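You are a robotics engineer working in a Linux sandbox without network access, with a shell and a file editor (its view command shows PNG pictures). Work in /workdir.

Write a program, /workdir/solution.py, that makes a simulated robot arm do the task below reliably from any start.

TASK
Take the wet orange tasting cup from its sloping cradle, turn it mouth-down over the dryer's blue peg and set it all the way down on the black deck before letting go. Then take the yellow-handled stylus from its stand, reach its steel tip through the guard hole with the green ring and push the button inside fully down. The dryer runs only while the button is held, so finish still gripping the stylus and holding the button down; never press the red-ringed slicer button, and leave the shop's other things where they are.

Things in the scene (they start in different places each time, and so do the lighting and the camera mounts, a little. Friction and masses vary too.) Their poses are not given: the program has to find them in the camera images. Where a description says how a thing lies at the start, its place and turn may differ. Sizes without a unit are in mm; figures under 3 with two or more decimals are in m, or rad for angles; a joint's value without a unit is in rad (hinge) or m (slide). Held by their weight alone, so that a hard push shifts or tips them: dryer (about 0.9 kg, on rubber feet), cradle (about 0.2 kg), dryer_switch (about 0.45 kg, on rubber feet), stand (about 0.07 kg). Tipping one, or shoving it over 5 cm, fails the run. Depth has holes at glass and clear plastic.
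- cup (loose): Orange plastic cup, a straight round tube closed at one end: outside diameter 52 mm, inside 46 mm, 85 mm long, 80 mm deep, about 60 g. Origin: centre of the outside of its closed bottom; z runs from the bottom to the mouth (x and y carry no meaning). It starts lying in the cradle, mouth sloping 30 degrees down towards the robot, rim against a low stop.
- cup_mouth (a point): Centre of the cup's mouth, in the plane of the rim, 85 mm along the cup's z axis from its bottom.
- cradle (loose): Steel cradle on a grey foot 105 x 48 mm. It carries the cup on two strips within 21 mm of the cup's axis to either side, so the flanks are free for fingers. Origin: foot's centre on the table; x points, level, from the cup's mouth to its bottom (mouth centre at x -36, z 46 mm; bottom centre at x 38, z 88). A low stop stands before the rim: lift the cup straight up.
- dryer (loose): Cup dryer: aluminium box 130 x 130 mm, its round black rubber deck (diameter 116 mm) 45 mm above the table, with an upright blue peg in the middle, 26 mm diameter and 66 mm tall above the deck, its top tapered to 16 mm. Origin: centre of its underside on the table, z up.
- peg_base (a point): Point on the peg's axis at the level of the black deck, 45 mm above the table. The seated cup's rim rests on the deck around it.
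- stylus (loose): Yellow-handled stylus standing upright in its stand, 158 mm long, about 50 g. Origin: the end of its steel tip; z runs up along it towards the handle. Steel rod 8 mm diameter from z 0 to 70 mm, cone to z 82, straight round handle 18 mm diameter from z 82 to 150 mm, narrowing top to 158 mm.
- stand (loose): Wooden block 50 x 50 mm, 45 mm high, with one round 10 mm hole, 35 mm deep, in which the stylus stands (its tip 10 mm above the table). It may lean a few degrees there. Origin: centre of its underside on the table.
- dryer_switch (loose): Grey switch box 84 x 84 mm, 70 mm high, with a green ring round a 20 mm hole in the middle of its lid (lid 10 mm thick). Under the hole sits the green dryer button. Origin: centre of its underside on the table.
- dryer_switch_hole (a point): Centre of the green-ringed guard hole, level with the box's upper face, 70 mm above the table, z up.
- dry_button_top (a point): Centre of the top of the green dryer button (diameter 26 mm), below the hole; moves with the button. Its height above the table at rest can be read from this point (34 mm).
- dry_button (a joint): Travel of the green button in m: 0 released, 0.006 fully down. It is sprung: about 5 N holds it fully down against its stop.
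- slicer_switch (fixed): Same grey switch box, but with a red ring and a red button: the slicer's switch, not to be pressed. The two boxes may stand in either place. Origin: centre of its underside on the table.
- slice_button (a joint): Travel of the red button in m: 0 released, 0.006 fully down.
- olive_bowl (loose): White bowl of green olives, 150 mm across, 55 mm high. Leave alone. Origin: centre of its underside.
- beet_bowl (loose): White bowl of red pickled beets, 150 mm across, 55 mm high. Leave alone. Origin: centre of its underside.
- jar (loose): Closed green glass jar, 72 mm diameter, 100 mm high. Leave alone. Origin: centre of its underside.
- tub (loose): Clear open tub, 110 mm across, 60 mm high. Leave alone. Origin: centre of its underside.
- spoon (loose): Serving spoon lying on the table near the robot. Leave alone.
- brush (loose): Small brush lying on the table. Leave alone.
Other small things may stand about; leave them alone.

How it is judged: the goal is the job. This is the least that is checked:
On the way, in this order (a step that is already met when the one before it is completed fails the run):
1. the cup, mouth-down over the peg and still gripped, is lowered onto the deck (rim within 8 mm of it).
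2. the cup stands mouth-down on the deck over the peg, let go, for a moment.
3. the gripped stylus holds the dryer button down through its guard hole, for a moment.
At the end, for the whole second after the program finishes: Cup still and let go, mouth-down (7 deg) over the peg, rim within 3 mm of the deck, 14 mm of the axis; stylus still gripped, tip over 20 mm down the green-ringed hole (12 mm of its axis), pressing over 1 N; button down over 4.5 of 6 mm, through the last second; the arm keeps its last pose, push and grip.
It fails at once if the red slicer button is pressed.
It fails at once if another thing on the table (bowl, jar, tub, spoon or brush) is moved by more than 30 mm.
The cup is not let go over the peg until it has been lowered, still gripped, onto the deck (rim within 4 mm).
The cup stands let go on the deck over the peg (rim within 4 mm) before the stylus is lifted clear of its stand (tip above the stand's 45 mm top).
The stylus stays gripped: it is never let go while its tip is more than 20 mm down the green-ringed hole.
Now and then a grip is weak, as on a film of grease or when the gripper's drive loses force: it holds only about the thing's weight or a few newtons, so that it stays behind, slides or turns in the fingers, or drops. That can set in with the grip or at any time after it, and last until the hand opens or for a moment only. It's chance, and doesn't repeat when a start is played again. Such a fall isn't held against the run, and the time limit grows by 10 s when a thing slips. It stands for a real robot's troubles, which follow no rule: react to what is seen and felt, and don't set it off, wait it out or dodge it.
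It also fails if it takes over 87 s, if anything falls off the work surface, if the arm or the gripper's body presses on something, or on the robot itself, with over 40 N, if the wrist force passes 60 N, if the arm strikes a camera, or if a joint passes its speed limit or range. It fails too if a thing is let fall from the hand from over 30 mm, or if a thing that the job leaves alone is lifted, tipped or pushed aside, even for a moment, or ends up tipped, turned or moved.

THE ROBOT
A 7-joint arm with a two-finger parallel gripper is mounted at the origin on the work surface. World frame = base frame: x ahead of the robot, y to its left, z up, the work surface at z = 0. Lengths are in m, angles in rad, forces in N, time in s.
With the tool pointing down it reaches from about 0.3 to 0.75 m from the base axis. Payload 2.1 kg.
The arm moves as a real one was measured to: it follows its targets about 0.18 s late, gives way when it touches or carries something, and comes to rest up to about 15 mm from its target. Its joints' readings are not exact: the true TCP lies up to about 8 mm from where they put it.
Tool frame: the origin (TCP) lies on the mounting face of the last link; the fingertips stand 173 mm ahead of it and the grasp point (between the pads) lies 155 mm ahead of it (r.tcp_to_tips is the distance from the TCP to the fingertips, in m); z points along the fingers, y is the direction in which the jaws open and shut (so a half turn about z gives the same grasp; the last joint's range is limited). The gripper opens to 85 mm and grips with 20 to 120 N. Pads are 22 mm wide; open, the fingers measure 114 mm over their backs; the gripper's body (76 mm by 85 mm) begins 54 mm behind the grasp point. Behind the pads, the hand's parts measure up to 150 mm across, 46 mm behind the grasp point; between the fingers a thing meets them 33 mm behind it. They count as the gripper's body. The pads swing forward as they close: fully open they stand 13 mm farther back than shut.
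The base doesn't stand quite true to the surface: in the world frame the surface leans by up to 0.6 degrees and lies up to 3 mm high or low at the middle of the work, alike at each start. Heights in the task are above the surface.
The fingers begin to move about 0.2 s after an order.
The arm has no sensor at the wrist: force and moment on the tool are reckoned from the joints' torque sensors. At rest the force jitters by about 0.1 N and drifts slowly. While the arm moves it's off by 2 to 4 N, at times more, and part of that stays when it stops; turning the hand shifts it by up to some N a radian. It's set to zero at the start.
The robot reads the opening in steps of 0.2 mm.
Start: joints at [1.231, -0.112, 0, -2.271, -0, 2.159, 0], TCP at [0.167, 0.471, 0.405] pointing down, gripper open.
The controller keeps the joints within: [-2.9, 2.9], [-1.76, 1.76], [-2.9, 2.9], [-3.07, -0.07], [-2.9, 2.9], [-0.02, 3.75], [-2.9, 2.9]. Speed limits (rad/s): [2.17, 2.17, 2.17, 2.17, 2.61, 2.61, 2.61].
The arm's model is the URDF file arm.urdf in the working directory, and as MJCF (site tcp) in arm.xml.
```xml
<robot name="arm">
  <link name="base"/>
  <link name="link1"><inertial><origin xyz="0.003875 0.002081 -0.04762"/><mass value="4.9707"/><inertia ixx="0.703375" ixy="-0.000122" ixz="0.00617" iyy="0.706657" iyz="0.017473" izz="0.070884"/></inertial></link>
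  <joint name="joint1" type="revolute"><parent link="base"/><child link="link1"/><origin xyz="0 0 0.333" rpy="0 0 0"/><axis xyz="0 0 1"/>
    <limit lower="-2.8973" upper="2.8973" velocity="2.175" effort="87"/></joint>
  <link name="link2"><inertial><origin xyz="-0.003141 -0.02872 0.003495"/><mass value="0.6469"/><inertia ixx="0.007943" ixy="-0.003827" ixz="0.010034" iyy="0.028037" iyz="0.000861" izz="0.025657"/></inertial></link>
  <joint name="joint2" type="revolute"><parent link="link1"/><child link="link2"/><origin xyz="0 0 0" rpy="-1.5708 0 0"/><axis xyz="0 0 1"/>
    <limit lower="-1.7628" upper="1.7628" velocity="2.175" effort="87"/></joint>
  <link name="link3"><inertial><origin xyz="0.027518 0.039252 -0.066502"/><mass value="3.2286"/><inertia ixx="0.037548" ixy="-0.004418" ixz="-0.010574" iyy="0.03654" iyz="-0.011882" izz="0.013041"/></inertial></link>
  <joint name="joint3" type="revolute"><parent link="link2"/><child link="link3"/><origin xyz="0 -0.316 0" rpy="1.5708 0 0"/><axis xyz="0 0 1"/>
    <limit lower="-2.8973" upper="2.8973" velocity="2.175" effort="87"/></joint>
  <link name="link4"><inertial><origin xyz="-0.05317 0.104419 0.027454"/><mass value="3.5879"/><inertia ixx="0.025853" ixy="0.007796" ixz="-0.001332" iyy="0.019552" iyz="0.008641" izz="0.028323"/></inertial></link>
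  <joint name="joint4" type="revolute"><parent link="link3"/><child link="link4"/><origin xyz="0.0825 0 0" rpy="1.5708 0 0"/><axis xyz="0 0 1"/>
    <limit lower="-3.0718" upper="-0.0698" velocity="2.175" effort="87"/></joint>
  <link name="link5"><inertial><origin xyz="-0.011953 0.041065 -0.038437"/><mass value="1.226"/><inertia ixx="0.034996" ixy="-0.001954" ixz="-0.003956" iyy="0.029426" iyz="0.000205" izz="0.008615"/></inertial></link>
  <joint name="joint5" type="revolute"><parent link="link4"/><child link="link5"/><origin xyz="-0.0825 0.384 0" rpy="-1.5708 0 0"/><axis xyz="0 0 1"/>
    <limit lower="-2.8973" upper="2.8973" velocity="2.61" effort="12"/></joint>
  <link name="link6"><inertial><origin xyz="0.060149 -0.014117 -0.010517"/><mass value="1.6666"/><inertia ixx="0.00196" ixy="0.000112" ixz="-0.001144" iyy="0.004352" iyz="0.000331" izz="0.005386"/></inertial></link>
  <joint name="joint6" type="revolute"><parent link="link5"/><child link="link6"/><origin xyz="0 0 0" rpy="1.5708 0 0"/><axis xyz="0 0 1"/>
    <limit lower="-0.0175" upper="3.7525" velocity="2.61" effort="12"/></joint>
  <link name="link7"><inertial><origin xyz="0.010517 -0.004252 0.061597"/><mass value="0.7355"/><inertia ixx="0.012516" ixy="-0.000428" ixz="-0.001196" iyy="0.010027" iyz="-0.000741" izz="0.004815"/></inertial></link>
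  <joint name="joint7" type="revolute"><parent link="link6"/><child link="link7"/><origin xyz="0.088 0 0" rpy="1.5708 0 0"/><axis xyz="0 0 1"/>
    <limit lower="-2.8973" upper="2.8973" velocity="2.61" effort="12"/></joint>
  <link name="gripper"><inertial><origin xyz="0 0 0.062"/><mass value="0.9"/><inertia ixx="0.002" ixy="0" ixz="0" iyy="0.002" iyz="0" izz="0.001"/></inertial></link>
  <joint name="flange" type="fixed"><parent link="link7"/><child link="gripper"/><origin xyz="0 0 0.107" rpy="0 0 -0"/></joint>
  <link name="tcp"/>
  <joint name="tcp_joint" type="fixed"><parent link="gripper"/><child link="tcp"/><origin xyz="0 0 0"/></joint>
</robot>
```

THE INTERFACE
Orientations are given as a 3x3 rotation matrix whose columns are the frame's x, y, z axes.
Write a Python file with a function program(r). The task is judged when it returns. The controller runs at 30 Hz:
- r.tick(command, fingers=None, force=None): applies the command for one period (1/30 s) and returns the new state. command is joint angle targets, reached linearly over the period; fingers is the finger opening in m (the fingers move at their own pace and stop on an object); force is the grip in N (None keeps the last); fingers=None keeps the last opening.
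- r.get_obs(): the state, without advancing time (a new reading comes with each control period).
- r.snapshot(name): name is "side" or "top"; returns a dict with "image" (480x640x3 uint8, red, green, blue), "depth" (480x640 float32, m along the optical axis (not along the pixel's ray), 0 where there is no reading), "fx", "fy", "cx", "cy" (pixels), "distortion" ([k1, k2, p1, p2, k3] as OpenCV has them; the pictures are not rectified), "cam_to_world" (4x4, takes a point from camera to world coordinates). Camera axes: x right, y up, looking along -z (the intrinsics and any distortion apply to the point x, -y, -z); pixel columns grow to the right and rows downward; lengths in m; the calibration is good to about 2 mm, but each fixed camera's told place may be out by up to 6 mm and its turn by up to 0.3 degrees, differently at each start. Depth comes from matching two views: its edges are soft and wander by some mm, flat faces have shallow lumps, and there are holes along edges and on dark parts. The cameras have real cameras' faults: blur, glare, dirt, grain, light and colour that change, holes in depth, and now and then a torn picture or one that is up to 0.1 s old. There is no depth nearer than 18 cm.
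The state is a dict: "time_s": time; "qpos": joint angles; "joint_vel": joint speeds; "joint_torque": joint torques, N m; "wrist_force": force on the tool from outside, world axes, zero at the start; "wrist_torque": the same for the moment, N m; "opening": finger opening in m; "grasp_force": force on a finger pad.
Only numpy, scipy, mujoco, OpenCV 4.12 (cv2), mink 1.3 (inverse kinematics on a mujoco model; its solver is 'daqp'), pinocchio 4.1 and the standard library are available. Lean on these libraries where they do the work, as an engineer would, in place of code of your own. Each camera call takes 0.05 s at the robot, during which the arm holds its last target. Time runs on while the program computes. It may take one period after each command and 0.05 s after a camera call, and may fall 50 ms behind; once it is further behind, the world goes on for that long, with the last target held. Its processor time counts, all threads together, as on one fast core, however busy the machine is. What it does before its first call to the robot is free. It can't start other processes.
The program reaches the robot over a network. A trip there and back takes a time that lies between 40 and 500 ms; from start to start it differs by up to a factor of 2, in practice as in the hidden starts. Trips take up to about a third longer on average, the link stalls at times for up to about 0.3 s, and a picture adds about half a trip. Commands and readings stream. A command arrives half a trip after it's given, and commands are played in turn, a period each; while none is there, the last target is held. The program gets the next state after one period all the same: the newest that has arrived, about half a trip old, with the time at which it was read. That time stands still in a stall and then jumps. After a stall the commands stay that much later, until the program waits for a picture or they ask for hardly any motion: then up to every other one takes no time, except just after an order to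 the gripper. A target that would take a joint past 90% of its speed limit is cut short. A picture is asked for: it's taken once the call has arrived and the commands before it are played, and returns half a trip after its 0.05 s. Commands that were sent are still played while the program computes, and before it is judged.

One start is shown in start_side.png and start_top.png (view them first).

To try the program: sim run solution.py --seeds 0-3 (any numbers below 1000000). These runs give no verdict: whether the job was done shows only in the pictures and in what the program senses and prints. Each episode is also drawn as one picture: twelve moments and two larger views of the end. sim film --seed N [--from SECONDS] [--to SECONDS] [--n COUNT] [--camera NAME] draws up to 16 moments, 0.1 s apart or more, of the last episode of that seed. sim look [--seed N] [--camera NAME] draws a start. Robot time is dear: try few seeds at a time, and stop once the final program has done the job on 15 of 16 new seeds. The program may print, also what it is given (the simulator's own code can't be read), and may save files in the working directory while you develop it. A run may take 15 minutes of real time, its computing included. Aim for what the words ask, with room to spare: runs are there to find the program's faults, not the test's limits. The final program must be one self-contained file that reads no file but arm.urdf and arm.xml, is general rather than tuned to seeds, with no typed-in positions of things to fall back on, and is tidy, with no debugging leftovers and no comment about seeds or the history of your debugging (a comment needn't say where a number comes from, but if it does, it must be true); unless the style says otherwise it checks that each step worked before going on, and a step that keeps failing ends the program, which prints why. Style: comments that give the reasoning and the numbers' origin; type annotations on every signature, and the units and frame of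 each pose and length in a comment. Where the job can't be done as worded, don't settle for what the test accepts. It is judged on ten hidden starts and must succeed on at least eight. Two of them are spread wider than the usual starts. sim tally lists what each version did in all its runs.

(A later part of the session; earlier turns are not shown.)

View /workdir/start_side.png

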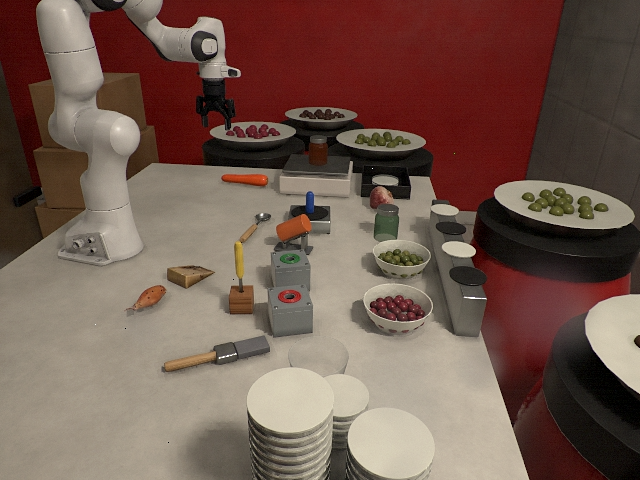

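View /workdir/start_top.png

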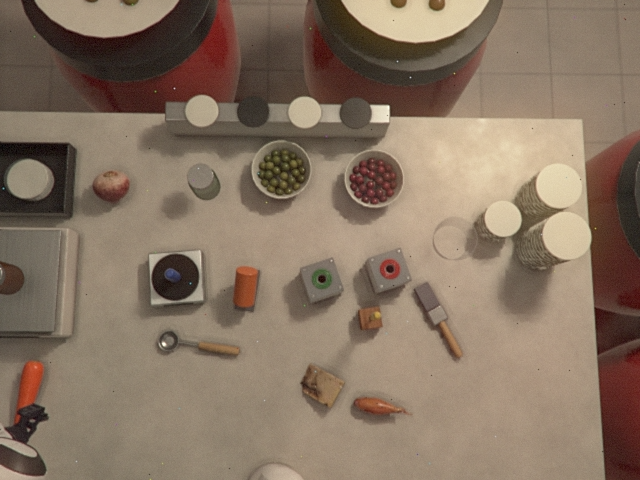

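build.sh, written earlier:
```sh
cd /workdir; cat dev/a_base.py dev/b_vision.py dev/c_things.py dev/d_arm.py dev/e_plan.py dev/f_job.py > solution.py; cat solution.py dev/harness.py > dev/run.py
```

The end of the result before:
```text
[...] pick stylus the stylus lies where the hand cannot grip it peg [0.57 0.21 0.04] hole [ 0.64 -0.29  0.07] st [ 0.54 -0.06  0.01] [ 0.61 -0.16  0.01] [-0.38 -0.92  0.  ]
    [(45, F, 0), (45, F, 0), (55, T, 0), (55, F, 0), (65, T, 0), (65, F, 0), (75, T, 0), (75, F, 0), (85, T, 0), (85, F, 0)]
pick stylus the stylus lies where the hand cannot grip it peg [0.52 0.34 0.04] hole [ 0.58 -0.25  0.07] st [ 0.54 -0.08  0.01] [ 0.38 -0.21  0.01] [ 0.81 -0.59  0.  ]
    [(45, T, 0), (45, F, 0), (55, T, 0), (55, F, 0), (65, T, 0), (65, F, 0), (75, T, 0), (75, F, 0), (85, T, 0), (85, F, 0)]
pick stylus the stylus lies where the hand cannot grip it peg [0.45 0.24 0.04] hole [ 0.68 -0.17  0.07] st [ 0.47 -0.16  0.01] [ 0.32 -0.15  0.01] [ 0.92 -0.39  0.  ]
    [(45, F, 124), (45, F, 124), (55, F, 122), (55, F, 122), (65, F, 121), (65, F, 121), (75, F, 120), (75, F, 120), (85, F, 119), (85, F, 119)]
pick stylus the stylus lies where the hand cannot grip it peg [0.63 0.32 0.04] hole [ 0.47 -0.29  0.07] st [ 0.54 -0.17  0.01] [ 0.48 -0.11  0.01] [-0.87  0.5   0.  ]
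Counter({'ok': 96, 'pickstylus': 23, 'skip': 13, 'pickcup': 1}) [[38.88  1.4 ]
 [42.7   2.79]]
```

```bash
cd /workdir; python - <<'E'
import sys; sys.path.insert(0,'dev'); from edit import sub
sub('dev/d_arm.py',
(("        knots = path(np.linspace(0, 1, 9))","            self.q, slope"),'''        length = np.linalg.norm(np.diff([self.at(q)[:3, 3] for q in path(np.linspace(0, 1, 9))], axis=0), axis=1).sum()
        share, pace, _ = ease(np.linspace(0, 1, 41))
        turning = np.abs(path(share, 1) * pace[:, None]).max() / JOINT_SPEED
        ticks = int(RATE * (0.35 + max(length / speed, turning)))  # the 0.35 s keeps short moves soft
        seconds = ticks / RATE
        for share, pace, gain in zip(*ease(np.arange(1, ticks + 1) / ticks)):
            pace, gain = pace / seconds, gain / seconds ** 2
'''),
("class Kinematics:",'''def ease(t: Array) -> tuple[Array, Array, Array]:
    """The minimum-jerk way from 0 to 1 at times t in 0..1, with its first two derivatives."""
    return t ** 3 * (10 - 15 * t + 6 * t * t), 30 * (t * (1 - t)) ** 2, 60 * t * (1 - t) * (1 - 2 * t)


class Kinematics:'''),
("GENTLE =","JOINT_SPEED = 1.5  # rad/s at the peak: 70 % of the slowest joints' limit\nGENTLE ="))
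E
cat >> dev/harness.py <<'E'
def _phase(name):
    def f(j,*a): _S['phase']=name+(a[0].name if a and isinstance(a[0],Thing) else ''); _S['n']=0
    return f
for _n in ('line_up','lower','back_off','approach'): _wrap(Job,_n,before=_phase(_n))
_wrap(Arm,'push',before=lambda s,p,f:(_S.update(phase='press',n=0) if f>5 and _S['phase']!='press' else _S.update(phase='lift',n=0) if f<0 and _S['phase'].startswith('approach') else None))
def inject(*events):
    events=[list(e) for e in events]
    def hook(R,f,force):
        _S['n']=_S.get('n',0)+1; w=R.last.get('opening',0); who='cup' if w>.04 else 'stylus'
        if events:
            th,ph,n,dur,extra=events[0][:5]
            if len(events[0])==5 and f==0 and w>.01 and who==th and _S.get('phase','').startswith(ph) and _S['n']>=n:
                events[0]+=[dur,w+extra]; print(_t(),'INJECT',events[0])
            if len(events[0])>5:
                events[0][5]-=1; f=events[0][6]
                if events[0][5]<=0: events.pop(0)
        return f,force
    return hook
E
sh dev/build.sh
mk(){ cat dev/run.py > dev/$1.py; echo "HOOK=inject($2)" >> dev/$1.py; }
mk injA "('cup','line_up',40,12,.008),('stylus','lift',0,30,.004)"
mk injB "('cup','lower',18,12,.008),('stylus','line_up',35,12,.006)"
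(sim run dev/injA.py --seeds 12 > /tmp/a; sim run dev/injB.py --seeds 14 > /tmp/b); cat /tmp/a /tmp/b
```

```text
seed 12: stopped at 87.00 s: out of time (87.0 s, 4.61 s of it while the program computed)
  peaks (forces smoothed over 0.04 s; joint_speed as a share of its limit): {'wrist_N': 8.08, 'joint_speed': 0.61}
  printed:
    [  1.8]  locate cup [534.1  12.6  45.5] ax[ 55.5 -14.7  30.4]
    [  1.8]  locate stylus [ 413.9 -134.5   10.6] ax[-0.1  0.6 89.4]
    [  1.8] peg [492.1 298.3  45. ] hole [ 514.6 -297.8   70. ] delay 0.28
    [  6.0] calib [-1.3  5.4 -3.5] at [ 353.8 -161.6  126.3] ax[ 16.4  29.5 -55.5]
    Try 1 with the cup failed: the cup lies where the hand cannot grip it.
    [ 13.7]  locate cup [534.1  12.6  45.6] ax[ 55.5 -14.8  30.3]
    [ 18.9]  trim [1.  0.2 0.2] [587.2  -3.8  82.3] ax[-13.9   4.3 -75.4] q [-0.06, 0.52, 0.02, -1.8, 0.07, 2.09, 0.21]
    [ 19.7]  fingers 51.0 gf 62 F [-2.   2.9  0. ]
    [ 21.4]  fingers 84.9 gf 0 F [-1.1  3.5  0.4]
    Try 2 with the cup failed: the grip on the cup lost its force.
    [ 27.6]  locate cup [534.6  13.4  45.5] ax[ 55.3 -15.3  30.4]
    [ 32.7]  trim [1.  0.2 0.1] [587.2  -3.8  82.3] ax[-13.9   4.3 -75.4] q [-0.06, 0.52, 0.02, -1.8, 0.07, 2.09, 0.21]
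    [ 33.5]  fingers 51.0 gf 62 F [-1.1  1.8 -0.1]
    [ 35.6]  held cup [535.7  13.9 122.1] ax[ 55.4 -14.7  30.6] vs exp [ 0.8 -0.2  1.1] 0.0deg 47 1.00 open 51.0 gf 62 F [ 0.2  1.4 -0.6]
    [ 37.0] INJECT ['cup', 'line_up', 40, 12, 0.008, 12, 0.059035000000000004]
    Try 3 with the cup failed: the cup has slipped out of the fingers.
    [ 44.4]  locate cup [445.5 200.4  25.5] ax[-24.9 -65.1   0.2]
    [ 45.2]  locate cup [445.6 200.6  25.5] ax[-24.8 -65.2   0.2]
    [ 49.5]  trim [ 1.  -0.  -0.1] [418.8 142.8  30.8] ax[  2.    4.3 -85.2] q [0.26, 0.17, 0.05, -2.63, 0.22, 2.87, -1.04]
    [ 50.2]  fingers 50.7 gf 62 F [-2.5  2.5  0.3]
    [ 52.3]  held cup [447.1 198.6 102.2] ax[-25. -65.   0.] vs exp [-0.2 -0.3  0.5] 0.2deg 29 0.97 open 50.7 gf 62 F [-2.4  1.4 -1. ]
    [ 56.1]  held cup [492.  296.2 118.8] ax[ 0.9 -0.7 88.8] vs exp [-0.1 -1.5 -1.8] 0.3deg 94 0.99 open 50.7 gf 62 F [-1.1 -1.9 -1. ]
    [ 57.2]  correct [ 0.7 -0.8 -1.5]
    [ 57.8]  held cup [492.  297.7 121.6] ax[ 1.  -0.7 88.8] vs exp [-0.1 -0.5  0.2] 0.3deg 95 0.98 open 50.7 gf 62 F [-2. -1. -0.]
    [ 60.0]  lower True [ 0.1 -0.1 -2.1] F [-0.7 -2.   1.8]
    [ 61.1]  lower False [-0.7  0.1  5.3] F [-2.8 -2.4  4.4]
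    [ 61.7]  held cup [491.2 298.8  44.7] ax[ 0.1 -0.5 89.5] vs exp [-0.1 -0.1  0.4] 0.0deg 90 0.99 open 50.7 gf 62 F [-2.8 -2.3  4.4]
    [ 62.6]  fingers 84.9 gf 0 F [-0.8 -1.9  1.6]
    The cup stands on the deck.
    [ 69.8] calib [-1.2  5.8 -3.6] at [ 353.5 -163.3  169.8] ax[ 16.4  29.4 -55.5]
    [ 69.8]  locate stylus [ 413.9 -134.    10.4] ax[-0.1  0.4 89.6]
    [ 75.3]  trim [ 0.2 -0.3 -0. ] [ 413.8 -133.1  141.6] ax[  0.1  -0.6 -89.4] q [-0.33, -0.12, -0.0, -2.59, -0.01, 2.48, -0.59]
    [ 76.1]  fingers 16.3 gf 78 F [-2.2  2.4  0.8]
    [ 76.1] INJECT ['stylus', 'lift', 0, 30, 0.004, 30, 0.020262]
    [ 78.1]  fingers 51.0 gf 0 F [-1.4  3.6  0.7]
    Try 1 with the stylus failed: the grip on the stylus lost its force.
    [ 84.0]  locate stylus [ 414.9 -135.1   10.2] ax[-0.2  0.4 89.6]
    [ 86.9] end F [-2.5  2.1  0.4]
    key 0.34541
seed 12 drawn, picture: /workdir/pics/film_21_12.png
1 run
seed 14: ran (76.13 s, 5.69 s of it while the program computed)
  peaks (forces smoothed over 0.04 s; joint_speed as a share of its limit): {'wrist_N': 10.29, 'joint_speed': 0.58}
  printed:
    [  1.7]  locate cup [507.7  32.3  45.4] ax[58.9  5.8 30.4]
    [  1.7]  locate stylus [ 405.1 -186.5   10.5] ax[-0.2  0.7 89.3]
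    [  1.7] peg [573.7 260.4  45. ] hole [ 564.4 -110.8   70. ] delay 0.25
    [  5.3] calib [-1.8  5.2 -4.4] at [386.3 -81.8 204.9] ax[ -0.1 -34.5 -55.5]
    [ 11.3]  correct [0.9 1.1 0.2]
    [ 11.3]  trim [0.9 1.1 0.2] [562.9  38.8  82.1] ax[-14.5  -1.7 -75.4] q [0.06, 0.46, -0.0, -1.89, -0.01, 2.12, -0.06]
    [ 12.0]  fingers 51.0 gf 62 F [-1.9  1.6 -1.6]
    [ 14.0]  held cup [508.6  33.9 120.7] ax[58.7  5.8 30.7] vs exp [0.2 0.  0.2] 0.0deg 47 1.00 open 51.0 gf 62 F [-1.7  3.2 -1.1]
    [ 18.4]  held cup [573.  261.4 120.7] ax[ 0.4 -1.7 88.3] vs exp [-0.5  0.  -0.9] 1.1deg 76 1.00 open 51.0 gf 62 F [ 0.5  1.1 -0.7]
    [ 19.1] INJECT ['cup', 'lower', 18, 12, 0.008, 12, 0.059035000000000004]
    [ 20.7]  lower False [ 3.8 -1.1 31.7] F [-0.6  1.3 -0.1]
    Try 1 with the cup failed: the cup has slipped out of the fingers.
    [ 26.8]  locate cup [573.2 270.6  44.8] ax[-0.3 -0.8 89.2]
    [ 27.6]  locate cup [573.2 270.5  45.1] ax[-0.3 -0.9 89.1]
    [ 32.2]  trim [ 0.1  0.4 -1. ] [571.  272.7 111.3] ax[ 21.  -37.1 -45.5] q [0.89, 0.55, -0.25, -1.82, -0.76, 2.11, -0.93]
    [ 33.0]  fingers 50.3 gf 62 F [ 1.1  1.4 -0.1]
    [ 35.2]  held cup [571.6 271.3 118. ] ax[-0.3 -1.5 88.4] vs exp [-1.1  0.7 -1. ] 0.1deg 71 0.99 open 50.3 gf 62 F [ 0.7 -0.1 -0.2]
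    [ 36.9]  held cup [572.4 261.4 121.9] ax[ 0.1 -0.5 89.5] vs exp [ 0.1 -0.1  0.1] 0.1deg 68 0.96 open 50.3 gf 62 F [ 0.1  0.6 -0.5]
    [ 39.1]  lower True [-0.1  0.6 -1.1] F [ 1.8 -0.3  0.1]
    [ 40.0]  lower False [0.5 1.5 4.6] F [ 1.8 -0.5  1.5]
    [ 40.5]  held cup [574.1 262.5  44.2] ax[ 0.1 -0.9 89.1] vs exp [ 0.  -0.3  0.6] 0.2deg 70 1.00 open 50.3 gf 62 F [ 1.6 -0.6  1.6]
    [ 41.4]  fingers 84.9 gf 0 F [ 2.6 -0.2  0.3]
    The cup stands on the deck.
    [ 48.7] calib [-0.4  4.6 -3.9] at [ 375.8 -245.6  169.8] ax[ 29.4  16.6 -55.3]
    [ 48.7]  locate stylus [ 405.5 -186.9   10.4] ax[-0.3  0.9 89. ]
    [ 54.4]  trim [0.2 0.1 0. ] [ 404.7 -184.9  141.5] ax[  0.2  -0.7 -89.3] q [-0.44, -0.09, -0.0, -2.56, -0.01, 2.48, -0.7]
    [ 55.1]  fingers 16.3 gf 78 F [-0.5  1.4 -2. ]
    [ 57.1]  held stylus [ 403.3 -185.7   87. ] ax[ 0.1  0.8 89.2] vs exp [-1.  -0.2  1. ] 0.3deg 50 1.00 open 16.3 gf 78 F [-0.7  1.  -1.1]
    [ 58.4] INJECT ['stylus', 'line_up', 35, 12, 0.006, 12, 0.022088999999999998]
    Try 1 with the stylus failed: the stylus has slipped out of the fingers.
    [ 64.6]  locate stylus [528.3 -51.2 205.4] ax[ 12.7 -23.8 -62.6]
    [ 65.3]  locate stylus [528.6 -51.3 205.5] ax[ 12.6 -23.8 -62.7]
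    Try 2 with the stylus failed: the stylus lies where the hand cannot grip it.
    [ 68.3]  locate stylus [529.  -51.  205.5] ax[ 12.4 -23.9 -62.7]
    Try 3 with the stylus failed: the stylus lies where the hand cannot grip it.
    [ 71.3]  locate stylus [528.9 -50.8 205.3] ax[ 12.4 -24.1 -62.5]
    Try 4 with the stylus failed: the stylus lies where the hand cannot grip it.
    [ 74.4]  locate stylus [527.7 -50.1 204.5] ax[ 13.1 -24.3 -62. ]
    Try 5 with the stylus failed: the stylus lies where the hand cannot grip it.
    Stopped: the step with the stylus failed 5 times.
    [ 74.4] end F [-1.6  0.2 -0.9]
    key 0.36632
seed 14 drawn, picture: /workdir/pics/film_22_14.png
1 run
```

View /workdir/pics/film_22_14.png

```bash
cd /workdir; cp data/run_0.36632.pkl data/run_B14.pkl; cp data/run_0.34541.pkl data/run_A12.pkl; cat > dev/t10.py <<'E'
import sys; sys.path.insert(0,'dev')
from vr import *
sh,log,fits,S=load('B14')
for k,n,name,hand,exp,pose,o in fits: print(k,name,round(o['time_s'],1))
k=[f[0] for f in fits if f[3] is None and f[2]=='stylus'][2]; print(k,len(sh))
V=[View(S.cameras[m],[x]) for m,_,x in sh[k-2:k]]; pose=[f[5] for f in fits if f[0]==k][0]
cv2.imwrite('pics/vr.png',np.hstack([draw(v,STYLUS.parts,pose,55,7,c=[0,0,.1]) for v in V]))
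sh,log,fits,S=load('A12')
for c,o,f in log:
    if 19.4<o['time_s']<21: print(round(o['time_s'],2),round(o['opening']*1e3,1),round(o['grasp_force'],1),end=' | ')
E
python dev/t10.py
```

View /workdir/pics/vr.png

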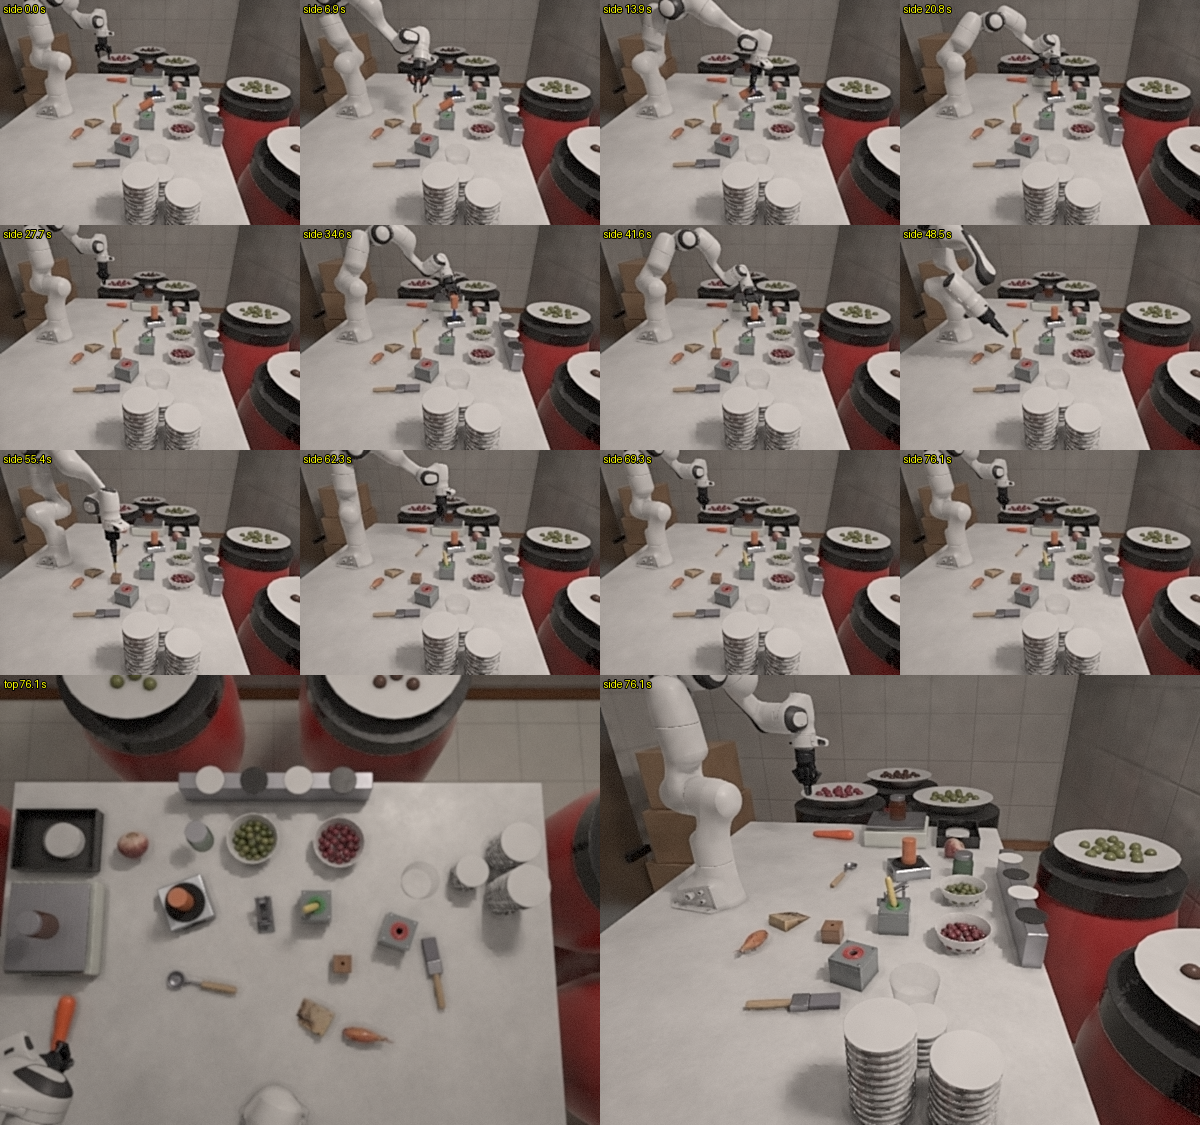

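```text
6 cup 1.7
6 stylus 1.7
11 cup 14.0
13 cup 18.4
15 cup 26.8
17 cup 27.6
19 cup 35.2
21 cup 36.9
23 cup 40.5
27 stylus 48.7
28 stylus 57.1
31 stylus 64.6
33 stylus 65.3
35 stylus 68.3
37 stylus 71.3
39 stylus 74.4
31 39
19.43 68.2 0.0 | 19.46 64.7 0.0 | 19.5 58.6 0.0 | 19.53 53.6 1.2 | 19.57 51.0 62.2 | 19.59 51.0 62.2 | 19.62 51.0 62.2 | 19.66 51.0 62.2 | 19.7 51.0 62.2 | 19.73 50.9 63.0 | 19.77 50.9 62.5 | 19.8 51.2 51.5 | 19.83 51.9 29.8 | 19.87 52.1 25.7 | 19.9 52.1 24.6 | 19.93 52.1 24.3 | 19.97 52.1 24.3 | 20.0 52.1 24.2 | 20.03 52.1 24.2 | 20.07 52.1 24.2 | 20.1 52.1 24.2 | 20.13 52.1 24.2 | 20.17 52.1 24.2 | 20.2 52.1 24.2 | 20.23 52.1 24.2 | 20.27 52.1 24.2 | 20.3 52.1 24.2 | 20.32 52.1 24.2 | 20.37 52.1 24.2 | 20.4 52.1 24.2 | 20.43 52.1 24.2 | 20.47 52.1 24.2 | 20.49 52.1 24.2 | 20.53 52.1 24.2 | 20.56 52.1 24.2 | 20.6 52.1 24.2 | 20.63 52.1 24.2 | 20.66 52.1 24.2 | 20.7 52.1 24.2 | 20.73 52.1 24.2 | 20.77 52.1 24.2 | 20.8 52.1 24.2 | 20.83 52.1 24.2 | 20.87 52.1 24.2 | 20.9 52.1 24.2 | 20.93 52.1 24.2 | 20.96 52.1 24.2 | 20.99 52.1 24.2 |
```

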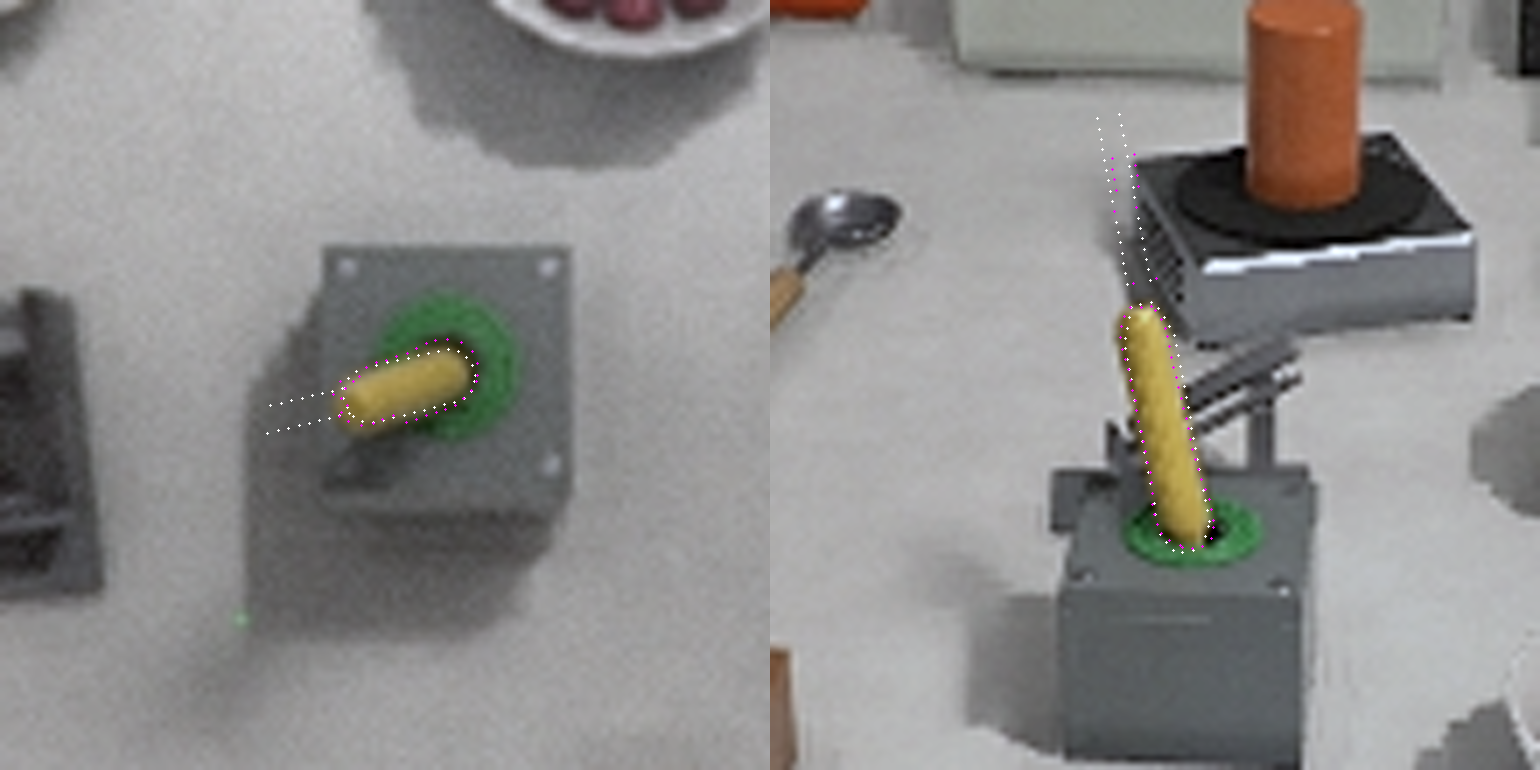

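```bash
cd /workdir; cat > dev/t11.py <<'E'
import sys,glob; sys.path.insert(0,'dev')
from vr import *
rng=np.random.default_rng(0)
for f in sorted(glob.glob('data/run_0*')):
    key=f[9:-4]; sh,log,fits,S=load(key); V=[View(S.cameras[m],[x]) for m,_,x in sh[:2]]; out=[]
    for th,z in ((CUP,.045),(STYLUS,.08)):
        e=[fit_outline(V[1:],th.parts,p,p,[.005]*3+[.05,.05,0],NARROW).share for p in [pose_of([rng.uniform(.25,.32),rng.uniform(-.5,.4),z]) for _ in range(15)]]
        out.append((round(np.median(e),2),round(max(e),2)))
    errs=[]; sh_=[]
    for k,n,name,hand,exp,pose,o in fits:
        if hand is None or k>len(sh): continue
        th=CUP if name=='cup' else STYLUS; W=views_of(sh,S,k,n,hand,o); sh_.append(locate_held(th,W,hand,exp).share)
        if pose[2,3]<.06 and th is STYLUS: continue
        for s,a in ((.01,0),(.025,0),(.0,.15),(.01,-.35),(.015,.7)):
            wrong=nudged(pose@pose_of(s*UP),hand,np.array([0,0,0,0,a,0])); g=locate_held(th,W,hand,wrong); e=np.linalg.norm((g.pose-pose)[:3,3])*1e3
            if e>3.5: errs.append((name[0],round(o['time_s']),s,a,round(e),round(g.share,2)))
    print(key,'empty',np.array(out).ravel().tolist(),'true min %.2f'%min(sh_),errs)
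E
OMP_NUM_THREADS=1 python dev/t11.py
```

```text
0.33345 empty [0.0, 0.31, 0.0, 0.11] true min 0.91 [('c', 12, 0.025, 0, 24, 0.63), ('c', 12, 0.0, 0.15, 5, 0.7), ('c', 12, 0.01, -0.35, 14, 0.41), ('c', 12, 0.015, 0.7, 47, 0.34), ('s', 35, 0.025, 0, 18, 0.25), ('s', 35, 0.0, 0.15, 10, 1.0), ('s', 35, 0.01, -0.35, 43, 0.0), ('s', 35, 0.015, 0.7, 87, 0.0)]
0.33774 empty [0.05, 0.33, 0.06, 0.2] true min 0.96 [('s', 38, 0.01, 0, 6, 1.0), ('s', 38, 0.025, 0, 6, 1.0), ('s', 38, 0.0, 0.15, 6, 1.0), ('s', 38, 0.01, -0.35, 6, 1.0), ('s', 38, 0.015, 0.7, 6, 1.0)]
0.34541 empty [0.0, 0.23, 0.0, 0.13] true min 0.97 [('c', 52, 0.01, 0, 4, 1.0)]
0.34845 empty [0.08, 0.2, 0.0, 0.13] true min 0.96 [('s', 38, 0.0, 0.15, 7, 0.89), ('s', 38, 0.01, -0.35, 21, 0.81)]
0.35379 empty [0.3, 0.58, 0.22, 0.62] true min 0.90 [('s', 36, 0.0, 0.15, 12, 1.0)]
0.36118 empty [0.0, 0.26, 0.0, 0.24] true min 0.91 []
0.36632 empty [0.0, 0.18, 0.0, 0.08] true min 0.96 []
```

```bash
cd /workdir; cat > dev/t12.py <<'E'
import sys,glob; sys.path.insert(0,'dev')
from vr import *
tiles=[]
for key,t in (('0.33345',12),('0.33345',35),('0.34845',38),('0.35379',36)):
    sh,log,fits,S=load(key)
    for k,n,name,hand,exp,pose,o in fits:
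        if hand is None or round(o['time_s'])!=t: continue
        th=CUP if name=='cup' else STYLUS; v=views_of(sh,S,k,n,hand,o)[-1]
        tiles.append(draw(v,th.parts,pose,40,5,c=[0,0,.05])); u=v.camera.project(apply(pose,[[0,0,.05]]))[0].round().astype(int)-40
        d=v.depth[u[1]:u[1]+80,u[0]:u[0]+80]; z=cv2.applyColorMap(np.clip((d-v.camera.local(pose[None,:3,3])[0,2]+.15)/.3*255,0,255).astype(np.uint8),cv2.COLORMAP_TURBO); z[d==0]=0; tiles.append(cv2.resize(z,None,fx=5,fy=5,interpolation=0))
cv2.imwrite('pics/vr.png',np.vstack([np.hstack(tiles[::2]),np.hstack(tiles[1::2])]))
E
OMP_NUM_THREADS=1 python dev/t12.py
```

View /workdir/pics/vr.png

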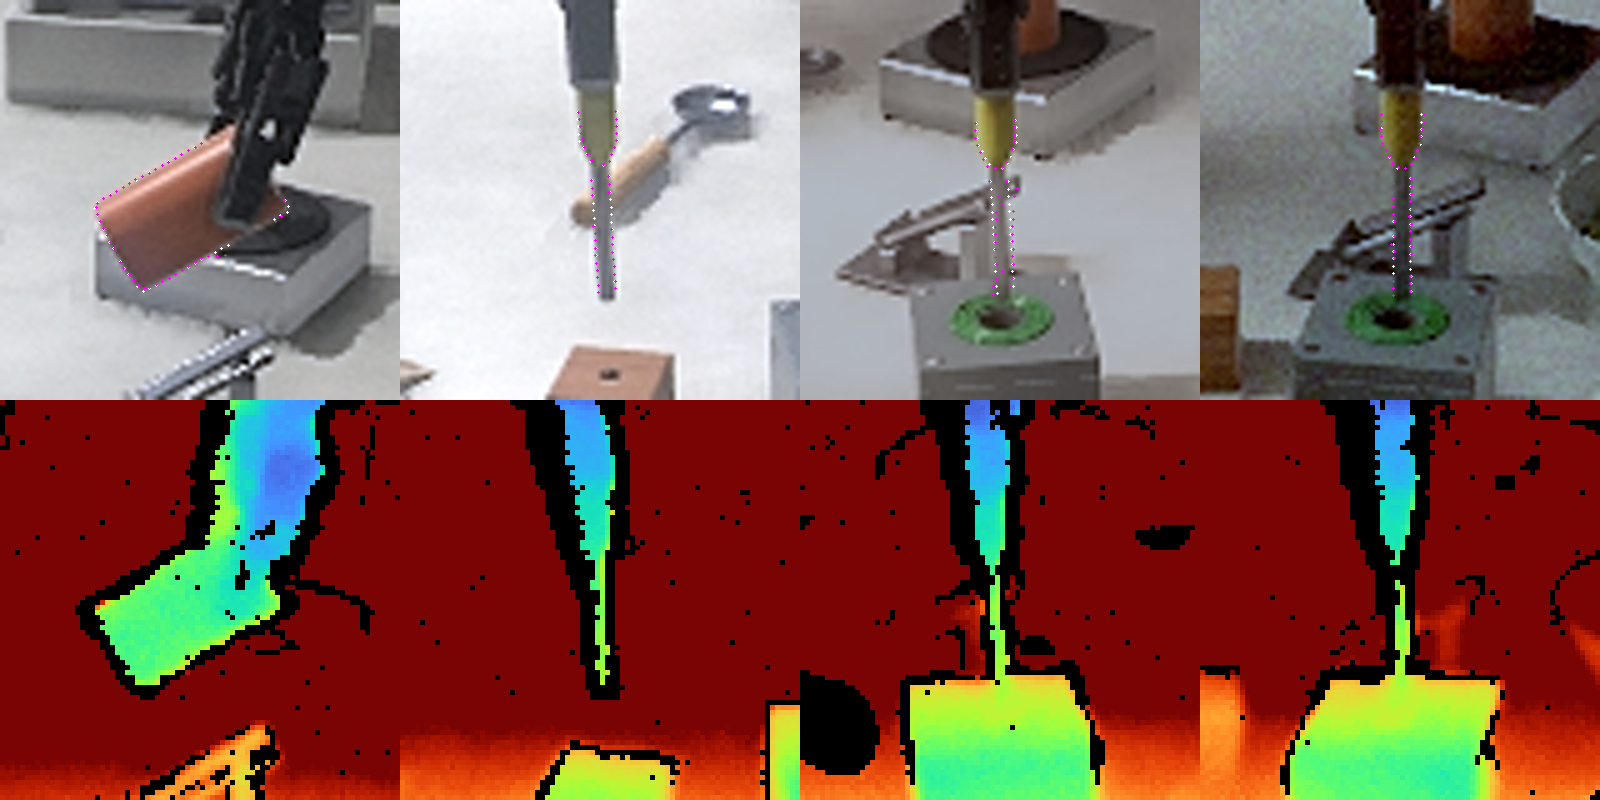

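```bash
cd /workdir; python - <<'E'
import sys; sys.path.insert(0,'dev'); from edit import sub
sub('dev/b_vision.py',
("WIDE, NARROW =","CLEAR = 0.7  # share of an outline that proves a thing is there: true fits reach 0.8, mere grain 0.6\nWIDE, NARROW ="))
sub('dev/c_things.py',
("purity=0.25","purity=0.2"),("purity=0.16","purity=0.15"),
(("def find_ring(","def surface_gap("),'''def spot_ring(views: Sequence[View], colour: str) -> Array | None:
    """Roughly the centre (m, table frame) of a switch's ring."""
    # The colour must lie on a flat lid, which rules out the green jar and the red beets.
    top = views[0].points[::2, ::2].reshape(-1, 3)
    lids = between(top[in_reach(top)], LID_HEIGHT - 0.007, LID_HEIGHT + 0.007)
    points = between(np.vstack([v.coloured(colour, 0.12) for v in views]), LID_HEIGHT - 0.008, LID_HEIGHT + 0.008)
    around = cKDTree(lids[:, :2]).query_ball_point(points[:, :2], 0.04, return_length=True)
    crowd = densest(points[around > 0.5 * around.max(initial=0)], RING_RADIUS)
    return np.r_[crowd[:, :2].mean(axis=0), LID_HEIGHT] if len(crowd) else None


def spot_peg(views: Sequence[View]) -> Array | None:
    """Roughly the peg's foot (m, table frame), from the blue of its upper half."""
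    blue = np.vstack([v.coloured("blue", 0.2) for v in views])
    crowd = densest(between(blue, DECK_HEIGHT + PEG_HEIGHT / 2, DECK_HEIGHT + PEG_HEIGHT + 0.01), 0.02)
    return np.r_[crowd[:, :2].mean(axis=0), DECK_HEIGHT] if len(crowd) else None


def fit_standing(view: View, part: Part, near: Array | None) -> Array | None:
    """The origin (m, table frame) of an upright part, from a rough one of the right height."""
    if near is None:
        return None
    fit = fit_outline([view], [part], pose_of(near), pose_of(near), [0.02, 0.02, 0, 0, 0, 0], WIDE)
    return fit.pose[:3, 3] if fit.share > CLEAR else None


def survey(shots: dict[str, list[dict[str, Any]]]) -> Scene:
    """Put both cameras into the table frame, and find the peg and the green hole."""
    cameras = {name: Camera(taken[0]) for name, taken in shots.items()}
    leans = [cameras[name].level(merged_depth(taken)) for name, taken in shots.items()]
    views = [View(cameras[name], taken) for name, taken in shots.items()]
    rough = {"blue": spot_peg(views), "green": spot_ring(views, "green"), "red": spot_ring(views, "red")}
    from_side = {"blue": PEG, **RINGS}
    from_above = {"blue": DECK, **RINGS}  # the deck's edge is far longer and sharper than the peg's
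    marks = {colour: at for colour, near in rough.items()
             if (at := fit_standing(views[0], from_above[colour], near)) is not None}
    if len(marks) < 2:
        raise StepFailed("the top camera does not show the dryer and the switches")

    # Levelling leaves a camera free to slide and turn on the table. Move the side camera until it
    # sees the marks where the top camera does.
    parts = [Part(from_side[colour].vertices + at, colour) for colour, at in marks.items()]
    pivot = pose_of(np.mean(list(marks.values()), axis=0))
    fit = fit_outline(views[1:], parts, np.eye(4), pivot, [0.01, 0.01, 0, 0, 0, 0.006], WIDE)
    if fit.share < 0.5:
        raise StepFailed("the two cameras do not agree on the dryer and the switches")
    cameras["side"].pose = np.linalg.inv(fit.pose) @ cameras["side"].pose
    views[1] = View(cameras["side"], shots["side"])

    # What glare hid from the top camera, the side camera can now supply.
    peg, hole = (marks[c] if c in marks else fit_standing(views[1], from_side[c], rough[c]) for c in ("blue", "green"))
    if peg is None or hole is None:
        raise StepFailed("the blue peg or the green ring is not in sight")
    if "red" in marks and np.linalg.norm(hole - marks["red"]) < 0.07:  # the boxes are 84 mm wide
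        raise StepFailed("the green ring cannot be told from the red one")
    return Scene(cameras, Rotation.from_matrix(leans).mean().as_matrix(), views, peg, hole)


'''),
(("def densest(","    tree = cKDTree"),'''def densest(points: Array, radius: float) -> Array:
    """Of points (n, 3; m, table frame), the thickest crowd within about `radius` (m) as seen from
    above. Empty if there are too few to be more than stray pixels."""
    if len(points) < 8:
        return points[:0]
'''),
("    crowd = densest(points, 0.045, thing.name)\n","""    crowd = densest(points, 0.045)
    if len(crowd) == 0:
        raise StepFailed(f"the {thing.name} is not in sight")
"""),
("""    merits = np.array([f.merit * (f.pose[2, 3] > -0.01) for f in fits])
""","""    # A stylus can neither reach into the table nor stay standing on its handle.
    merits = np.array([f.merit * (thing is CUP or (f.pose[2, 3] > -0.01 and f.pose[2, 2] > -0.5)) for f in fits])
"""),
(("    points = np.vstack([v.coloured(thing.parts[0].colour, thing.purity) for v in views])\n    local","\n\n\n"),'''    # It may have slipped further than that search reaches, so try again from a looser start, and
    # from depth. Between the jaws nothing else has its colour: a faint tinge will do.
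    guesses = [fit.pose]
    points = np.vstack([v.coloured(thing.parts[0].colour, 0.4 * thing.purity) for v in views])
    local = (points - hand[:3, 3]) @ hand[:3, :3]
    points = points[(np.linalg.norm(local, axis=1) < 0.1) & (np.abs(local[:, 1]) < thing.radius + 0.012)]
    if len(points) >= 8:
        starts = [nudged(expected, hand, np.array([0, 0, 0, 0, a, 0])) for a in (0.0, -0.6, 0.6)]
        guesses.append(min((fit_cloud(thing, points, s, hand, [0.01, 0, 0.01, 0, 0.3, 0]) for s in starts), key=first)[1])
    slipped = max((fit_outline(views, thing.parts, g, hand, [0.01, 0.001, 0.01, 0.004, 0.15, 0.004], WIDE)
                   for g in guesses), key=lambda f: f.merit)
    return slipped if slipped.merit > 1.15 * fit.merit else fit'''))
sub('dev/e_plan.py',
("    if down[2] < -0.97:","    if down[2] > 0.5:  # mouth up: turning it over would put the hand under it\n        return\n    if down[2] < -0.97:"))
sub('dev/f_job.py',
("""            self.lookalikes[thing.name] = cKDTree(points[surface_gap(thing, pose, points) > 0.012])
""","""            tinged = between(self.coloured(thing, self.views, 0.7), 0.006, 0.21)  # the light will change
            self.lookalikes[thing.name] = cKDTree(tinged[surface_gap(thing, pose, tinged) > 0.012])
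"""),
("""    def coloured(thing: Thing, views: Sequence[View]) -> Array:
        \"\"\"The points (m, table frame) that have the thing's colour.\"\"\"
        return np.vstack([view.coloured(thing.parts[0].colour, thing.purity) for view in views])
""","""    def coloured(thing: Thing, views: Sequence[View], share: float = 1.0) -> Array:
        \"\"\"The points (m, table frame) that have the thing's colour, to this share of its purity.\"\"\"
        return np.vstack([view.coloured(thing.parts[0].colour, share * thing.purity) for view in views])
"""),
("in the HAND frame\n","in the HAND frame\n        self.taken = np.eye(4)  # the hand's pose when it was gripped\n"),
(("    def spot(","    def calibrate("),'''    def unmoved(self, thing: Thing, views: Sequence[View]) -> bool:
        """Whether the views show a thing where it last rested, to within their noise."""
        last = self.poses[thing.name]
        fit = fit_outline(views, thing.parts, last, last @ pose_of(thing.middle), [0.002] * 3 + [0.03, 0.03, 0], NARROW)
        return fit.share > CLEAR and fit.hits >= 25 and differs(thing, fit.pose, last) < 0.0025

    def find_again(self, thing: Thing) -> None:
        """Park the empty hand and find where a thing has got to, once it has stopped rolling."""
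        self.travel(self.way(self.park, None), None)
        self.arm.settle()
        for _ in range(6):
            self.views = self.look()
            points = between(self.coloured(thing, self.views), 0.006, 0.21)
            points = points[self.lookalikes[thing.name].query(points)[0] > 0.008]
            if thing is STYLUS:  # the cup's highlights are yellowish
                points = points[surface_gap(CUP, self.poses[CUP.name], points) > 0.01]
            last = self.poses[thing.name]
            self.poses[thing.name] = locate(thing, self.views, points, [last])
            if differs(thing, self.poses[thing.name], last) < 0.003:
                self.clutter = self.find_clutter()
                return
        raise StepFailed(f"the {thing.name} does not come to rest")

    def measure_held(self, thing: Thing) -> Array:
        """Measure the thing in the resting hand, note its place there and return its pose."""
        for _ in range(3):
            upright = self.arm.hand[2, 2] < -0.95  # then the wrist is in the top camera's way
            views = self.look(("side",) if upright else ("top", "side"))
            self.require_grip(thing)
            fit = locate_held(thing, views, self.arm.hand, self.arm.hand @ self.in_hand)
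            if fit.share > CLEAR and fit.hits >= 12:
                if thing is CUP and end_is_open(views, fit.pose) > 0.4:
                    fit.pose = reversed_pose(CUP, fit.pose)
                self.in_hand = np.linalg.solve(self.arm.hand, fit.pose)
                break
        else:
            # Glare or dirt. The fingers still feel it, and every descent stops on contact and is
            # checked by the height at which it stopped.
            print(f"The {thing.name} cannot be made out in the hand; going by touch.")
        return self.arm.hand @ self.in_hand

'''),
("f.share < 0.7 or","f.share < CLEAR or"),
("if (path := self.way(q, None)) is None:\n                continue\n            self.travel(path, None)","if not (way := self.way(q, None)):\n                continue\n            self.travel(way, None)"),
("if (path := self.way(q, None)) is not None:\n                self.travel(path, None)","if way := self.way(q, None):\n                self.travel(way, None)"),
("next((path for path in ways if path is not None), None)","next(filter(None, ways), [])"),
("3 * np.maximum(0.75 - darkest, 0)","4 * np.maximum(0.6 - darkest, 0)"),
('''    def way(self, q: Array, carried: Thing | None) -> CubicSpline | None:
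        """The lowest path to joint angles (rad) that clears everything, or None."""
''','''    def arch(self, start: Array, end: Array, carried: Thing | None) -> CubicSpline | None:
        """The lowest arch between two postures (rad) that clears everything, or None."""
'''),
("gap(arm.q) + 0.06 * shares, gap(q) +","gap(start) + 0.06 * shares, gap(end) +"),
("[arm.at(arm.q)[:3, 3], arm.at(q)[:3, 3]]","[arm.at(start)[:3, 3], arm.at(end)[:3, 3]]"),
("path(arm.q, q, rise","path(start, end, rise"),
("(0.0, 0.03, 0.06, 0.1, 0.15, 0.22)","(0.0, 0.03, 0.06, 0.1, 0.15)"),
(("    def travel(","    def lower("),'''    def way(self, q: Array, carried: Thing | None) -> list[CubicSpline]:
        """Paths that lead to joint angles (rad): one arch, or, from a tight spot, first 0.1 m straight
        up. Empty if there is no way."""
        arm = self.arm
        if (path := self.arch(arm.q, q, carried)) is not None:
            return [path]
        try:
            high = arm.nearby(shifted(arm.at(arm.q), 0.1 * UP), arm.q)
            rise = arm.kinematics.path(arm.q, high)
        except StepFailed:
            return []
        return [] if (path := self.arch(high, q, carried)) is None else [rise, path]

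    def travel(self, way: Sequence[CubicSpline], carried: Thing | None) -> None:
        """Run along a planned way; gently with a load, and stopping if it falls."""
        if not way:
            raise StepFailed("there is no clear way for the arm")
        for path in way:
            if carried is None:
                self.arm.follow(path, 0.3)
            else:
                self.arm.follow(path, 0.2, lambda: not self.arm.holding)
                self.require_grip(carried)

    def hand_for(self, origin: Array, axis: Array = UP, like: Array | None = None) -> Array:
        """The hand pose that puts the carried thing's origin at a point (m, table frame) and its axis
        along a direction, turned least from the hand pose `like`, or else from the present one."""
        held = (self.arm.hand if like is None else like) @ self.in_hand
        return pose_of(origin, swing(held[:3, 2], axis) @ held[:3, :3]) @ np.linalg.inv(self.in_hand)

'''),
(("        rest = arm.hand @ self.in_hand\n","    def line_up("),'''        self.taken = arm.hand
        rest = self.taken @ self.in_hand

        # Straight up; but along its own axis if it stands in a hole or over the peg.
        lift = LIFT * UP
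        if rest[2, 2] > 0.7:
            lift = rest[:3, 2] / rest[2, 2] * max(LIFT, LID_HEIGHT + HOVER - rest[2, 3])
        arm.push(apply(rest, thing.middle), -thing.weight)
        arm.q = arm.state["qpos"].copy()
        if not arm.move(shifted(self.taken, lift), 0.08, lambda: arm.weak and arm.hand[2, 3] < self.taken[2, 3] + 0.005):
            # The grip has failed with the thing hardly off its seat: set it down again.
            arm.move(self.taken, 0.05)
            arm.settle()
            self.let_go(thing)
            raise StepFailed(f"the grip on the {thing.name} lost its force")
        arm.settle()
        expected = arm.hand @ self.in_hand
        if differs(thing, self.measure_held(thing), expected) > 0.008:
            # It is getting away. Better to put it back and grip afresh than to lose it in mid-air.
            if self.put_back(thing, rest):
                raise StepFailed(f"the {thing.name} slipped in the fingers and was put back")

    def put_back(self, thing: Thing, rest: Array) -> bool:
        """Lower the carried thing to the pose it was taken from, and let go if it gets there."""
        arm = self.arm
        down = self.hand_for(rest[:3, 3], rest[:3, 2], self.taken)
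        above = shifted(down, np.clip(arm.hand[2, 3] - down[2, 3], 0.005, 0.045) * UP)
        if (q := arm.posture(above)) is None or not (way := self.way(q, thing)):
            return False
        self.travel(way, thing)
        arm.trim(above)
        if self.lower(down, 0.05, 5.0):
            self.let_go(thing)
            return True
        arm.move(shifted(down, LIFT * UP), 0.08)
        arm.settle()
        return False

'''),
("""                self.put_back(thing, reversed_pose(thing, self.poses[thing.name]))
                raise StepFailed("the cup was taken the wrong way round")""","""                self.poses[thing.name] = self.taken @ self.in_hand
                self.put_back(thing, self.poses[thing.name])
                raise StepFailed(f"the {thing.name} was taken by the wrong end")"""),
("fit.share > 0.6 and on_deck","fit.share > CLEAR and on_deck"),
("0.04, 5.0)\n            self.require_grip(STYLUS)\n            if self.measure_held(STYLUS)[2, 3] < LID_HEIGHT - 0.012:","0.04, 7.0)\n            if self.measure_held(STYLUS)[2, 3] < LID_HEIGHT - 0.008:"),
("""        if not arm.holding:
            self.find_again(thing)
""","""        if not arm.holding and not self.unmoved(thing, self.look()):
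            self.find_again(thing)
"""),
("""                elif thing is STYLUS:
                    self.spot(thing)  # a falling cup might have knocked it since the survey
""","""                elif thing is STYLUS and not self.unmoved(thing, self.views):
                    self.find_again(thing)  # a falling cup has knocked it since the survey
"""),
("def on_deck(",'''def differs(thing: Thing, a: Array, b: Array) -> float:
    """The larger of the distances (m) between the ends of the thing's coloured cylinder at two poses."""
    ends = np.outer(thing.stretch, UP)
    return float(np.linalg.norm(apply(a, ends) - apply(b, ends), axis=1).max())


def on_deck('''))
E
sh dev/build.sh; export OMP_NUM_THREADS=1; python dev/t11.py > /tmp/c & python dev/t9.py wide 1 > /tmp/a & python dev/t7.py; wait; cat /tmp/c; tail /tmp/a
cat > dev/t13.py <<'E'
import sys; sys.path.insert(0,'dev')
from vr import *
sh,log,fits,S=load('B14')
for k in (31,33,35):
    V=[View(S.cameras[m],[x]) for m,_,x in sh[k-2:k]]; P=between(np.vstack([v.coloured('yellow',.15) for v in V]),.072,.21); P=P[P[:,1]<0]
    p=locate(STYLUS,V,P); print(p[:3,3]*1e3,np.degrees(np.arcsin(p[:3,2])))
E
python dev/t13.py
```

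```text
cup 952 [563.5  33.3  45. ] [57.7 11.2 29.8] 113 0.82 0.2 | -0.26 0.00 stylus 228 [ 440.  -116.3    8.9] [-0. -0. 90.] 79 1.0 0.27 | 
cup 1167 [521.6  62.5  45.7] [59.7  0.3 30.2] 145 1.0 0.21 | -0.25 0.00 stylus 263 [ 402.1 -213.2    9.4] [-0.1  0.1 89.8] 84 1.0 0.28 | 
cup 1356 [545.8  35.7  45.9] [ 53.3 -19.8  29.4] 145 1.0 0.2 | -0.91 0.00 stylus 217 [ 402.1 -143.5   10.1] [ 0.1  0.8 89.2] 87 1.0 0.3 | 
cup 1373 [425.5 -23.9  46.1] [ 56.9 -13.5  29.6] 129 1.0 0.21 | -0.67 0.00 stylus 262 [ 503.6 -157.9    9.8] [-0.   0.1 89.9] 83 1.0 0.28 | 
cup 1350 [562.6   7.9  46.1] [ 57.  -12.5  30. ] 145 0.99 0.21 | -0.63 0.00 stylus 252 [500.1 -87.    9.8] [-0.3 -0.  89.7] 85 1.0 0.28 | 
cup 1195 [483.7  16.3  45. ] [ 53.6 -19.3  29.6] 143 1.0 0.21 | -0.98 0.00 stylus 215 [417.7 -81.    8.4] [ 0.   0.2 89.8] 81 1.0 0.27 | 
cup 1296 [493.7   1.7  45.9] [57.9 -9.4 30.4] 149 1.0 0.2 | -0.74 0.00 stylus 266 [ 443.4 -187.1    9.8] [-0.1  0.2 89.8] 89 1.0 0.28 | 
cup 1197 [519.6  14.9  44.9] [55.6 14.2 30.6] 145 1.0 0.21 | -0.22 0.00 stylus 226 [ 439.8 -134.9   10.3] [-0.   0.4 89.6] 86 1.0 0.28 | 
0.33345 empty [0.0, 0.31, 0.0, 0.11] true min 0.91 []
0.33774 empty [0.05, 0.33, 0.06, 0.2] true min 0.96 [('c', 19, 0.015, 0.7, 32, 0.5), ('s', 38, 0.01, 0, 6, 1.0), ('s', 38, 0.025, 0, 6, 1.0), ('s', 38, 0.0, 0.15, 6, 1.0), ('s', 38, 0.01, -0.35, 6, 1.0), ('s', 38, 0.015, 0.7, 6, 1.0)]
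0.34541 empty [0.0, 0.23, 0.0, 0.13] true min 0.97 [('c', 52, 0.01, 0, 4, 1.0), ('c', 52, 0.0, 0.15, 4, 1.0)]
0.34845 empty [0.08, 0.2, 0.0, 0.13] true min 0.96 [('s', 38, 0.01, -0.35, 21, 0.81)]
0.35379 empty [0.3, 0.58, 0.22, 0.62] true min 0.90 []
0.36118 empty [0.0, 0.26, 0.0, 0.24] true min 0.91 []
0.36632 empty [0.0, 0.18, 0.0, 0.08] true min 0.96 []
Counter({'ok': 120, 'skip': 29}) [[29.55  1.35]
 [31.47  1.39]]
[ 584.6 -143.6    3.8] [-15.8  23.2  61.4]
[ 584.9 -143.4    3.7] [-16.   23.1  61.4]
[ 585.5 -143.1    3.9] [-16.3  22.9  61.3]
```

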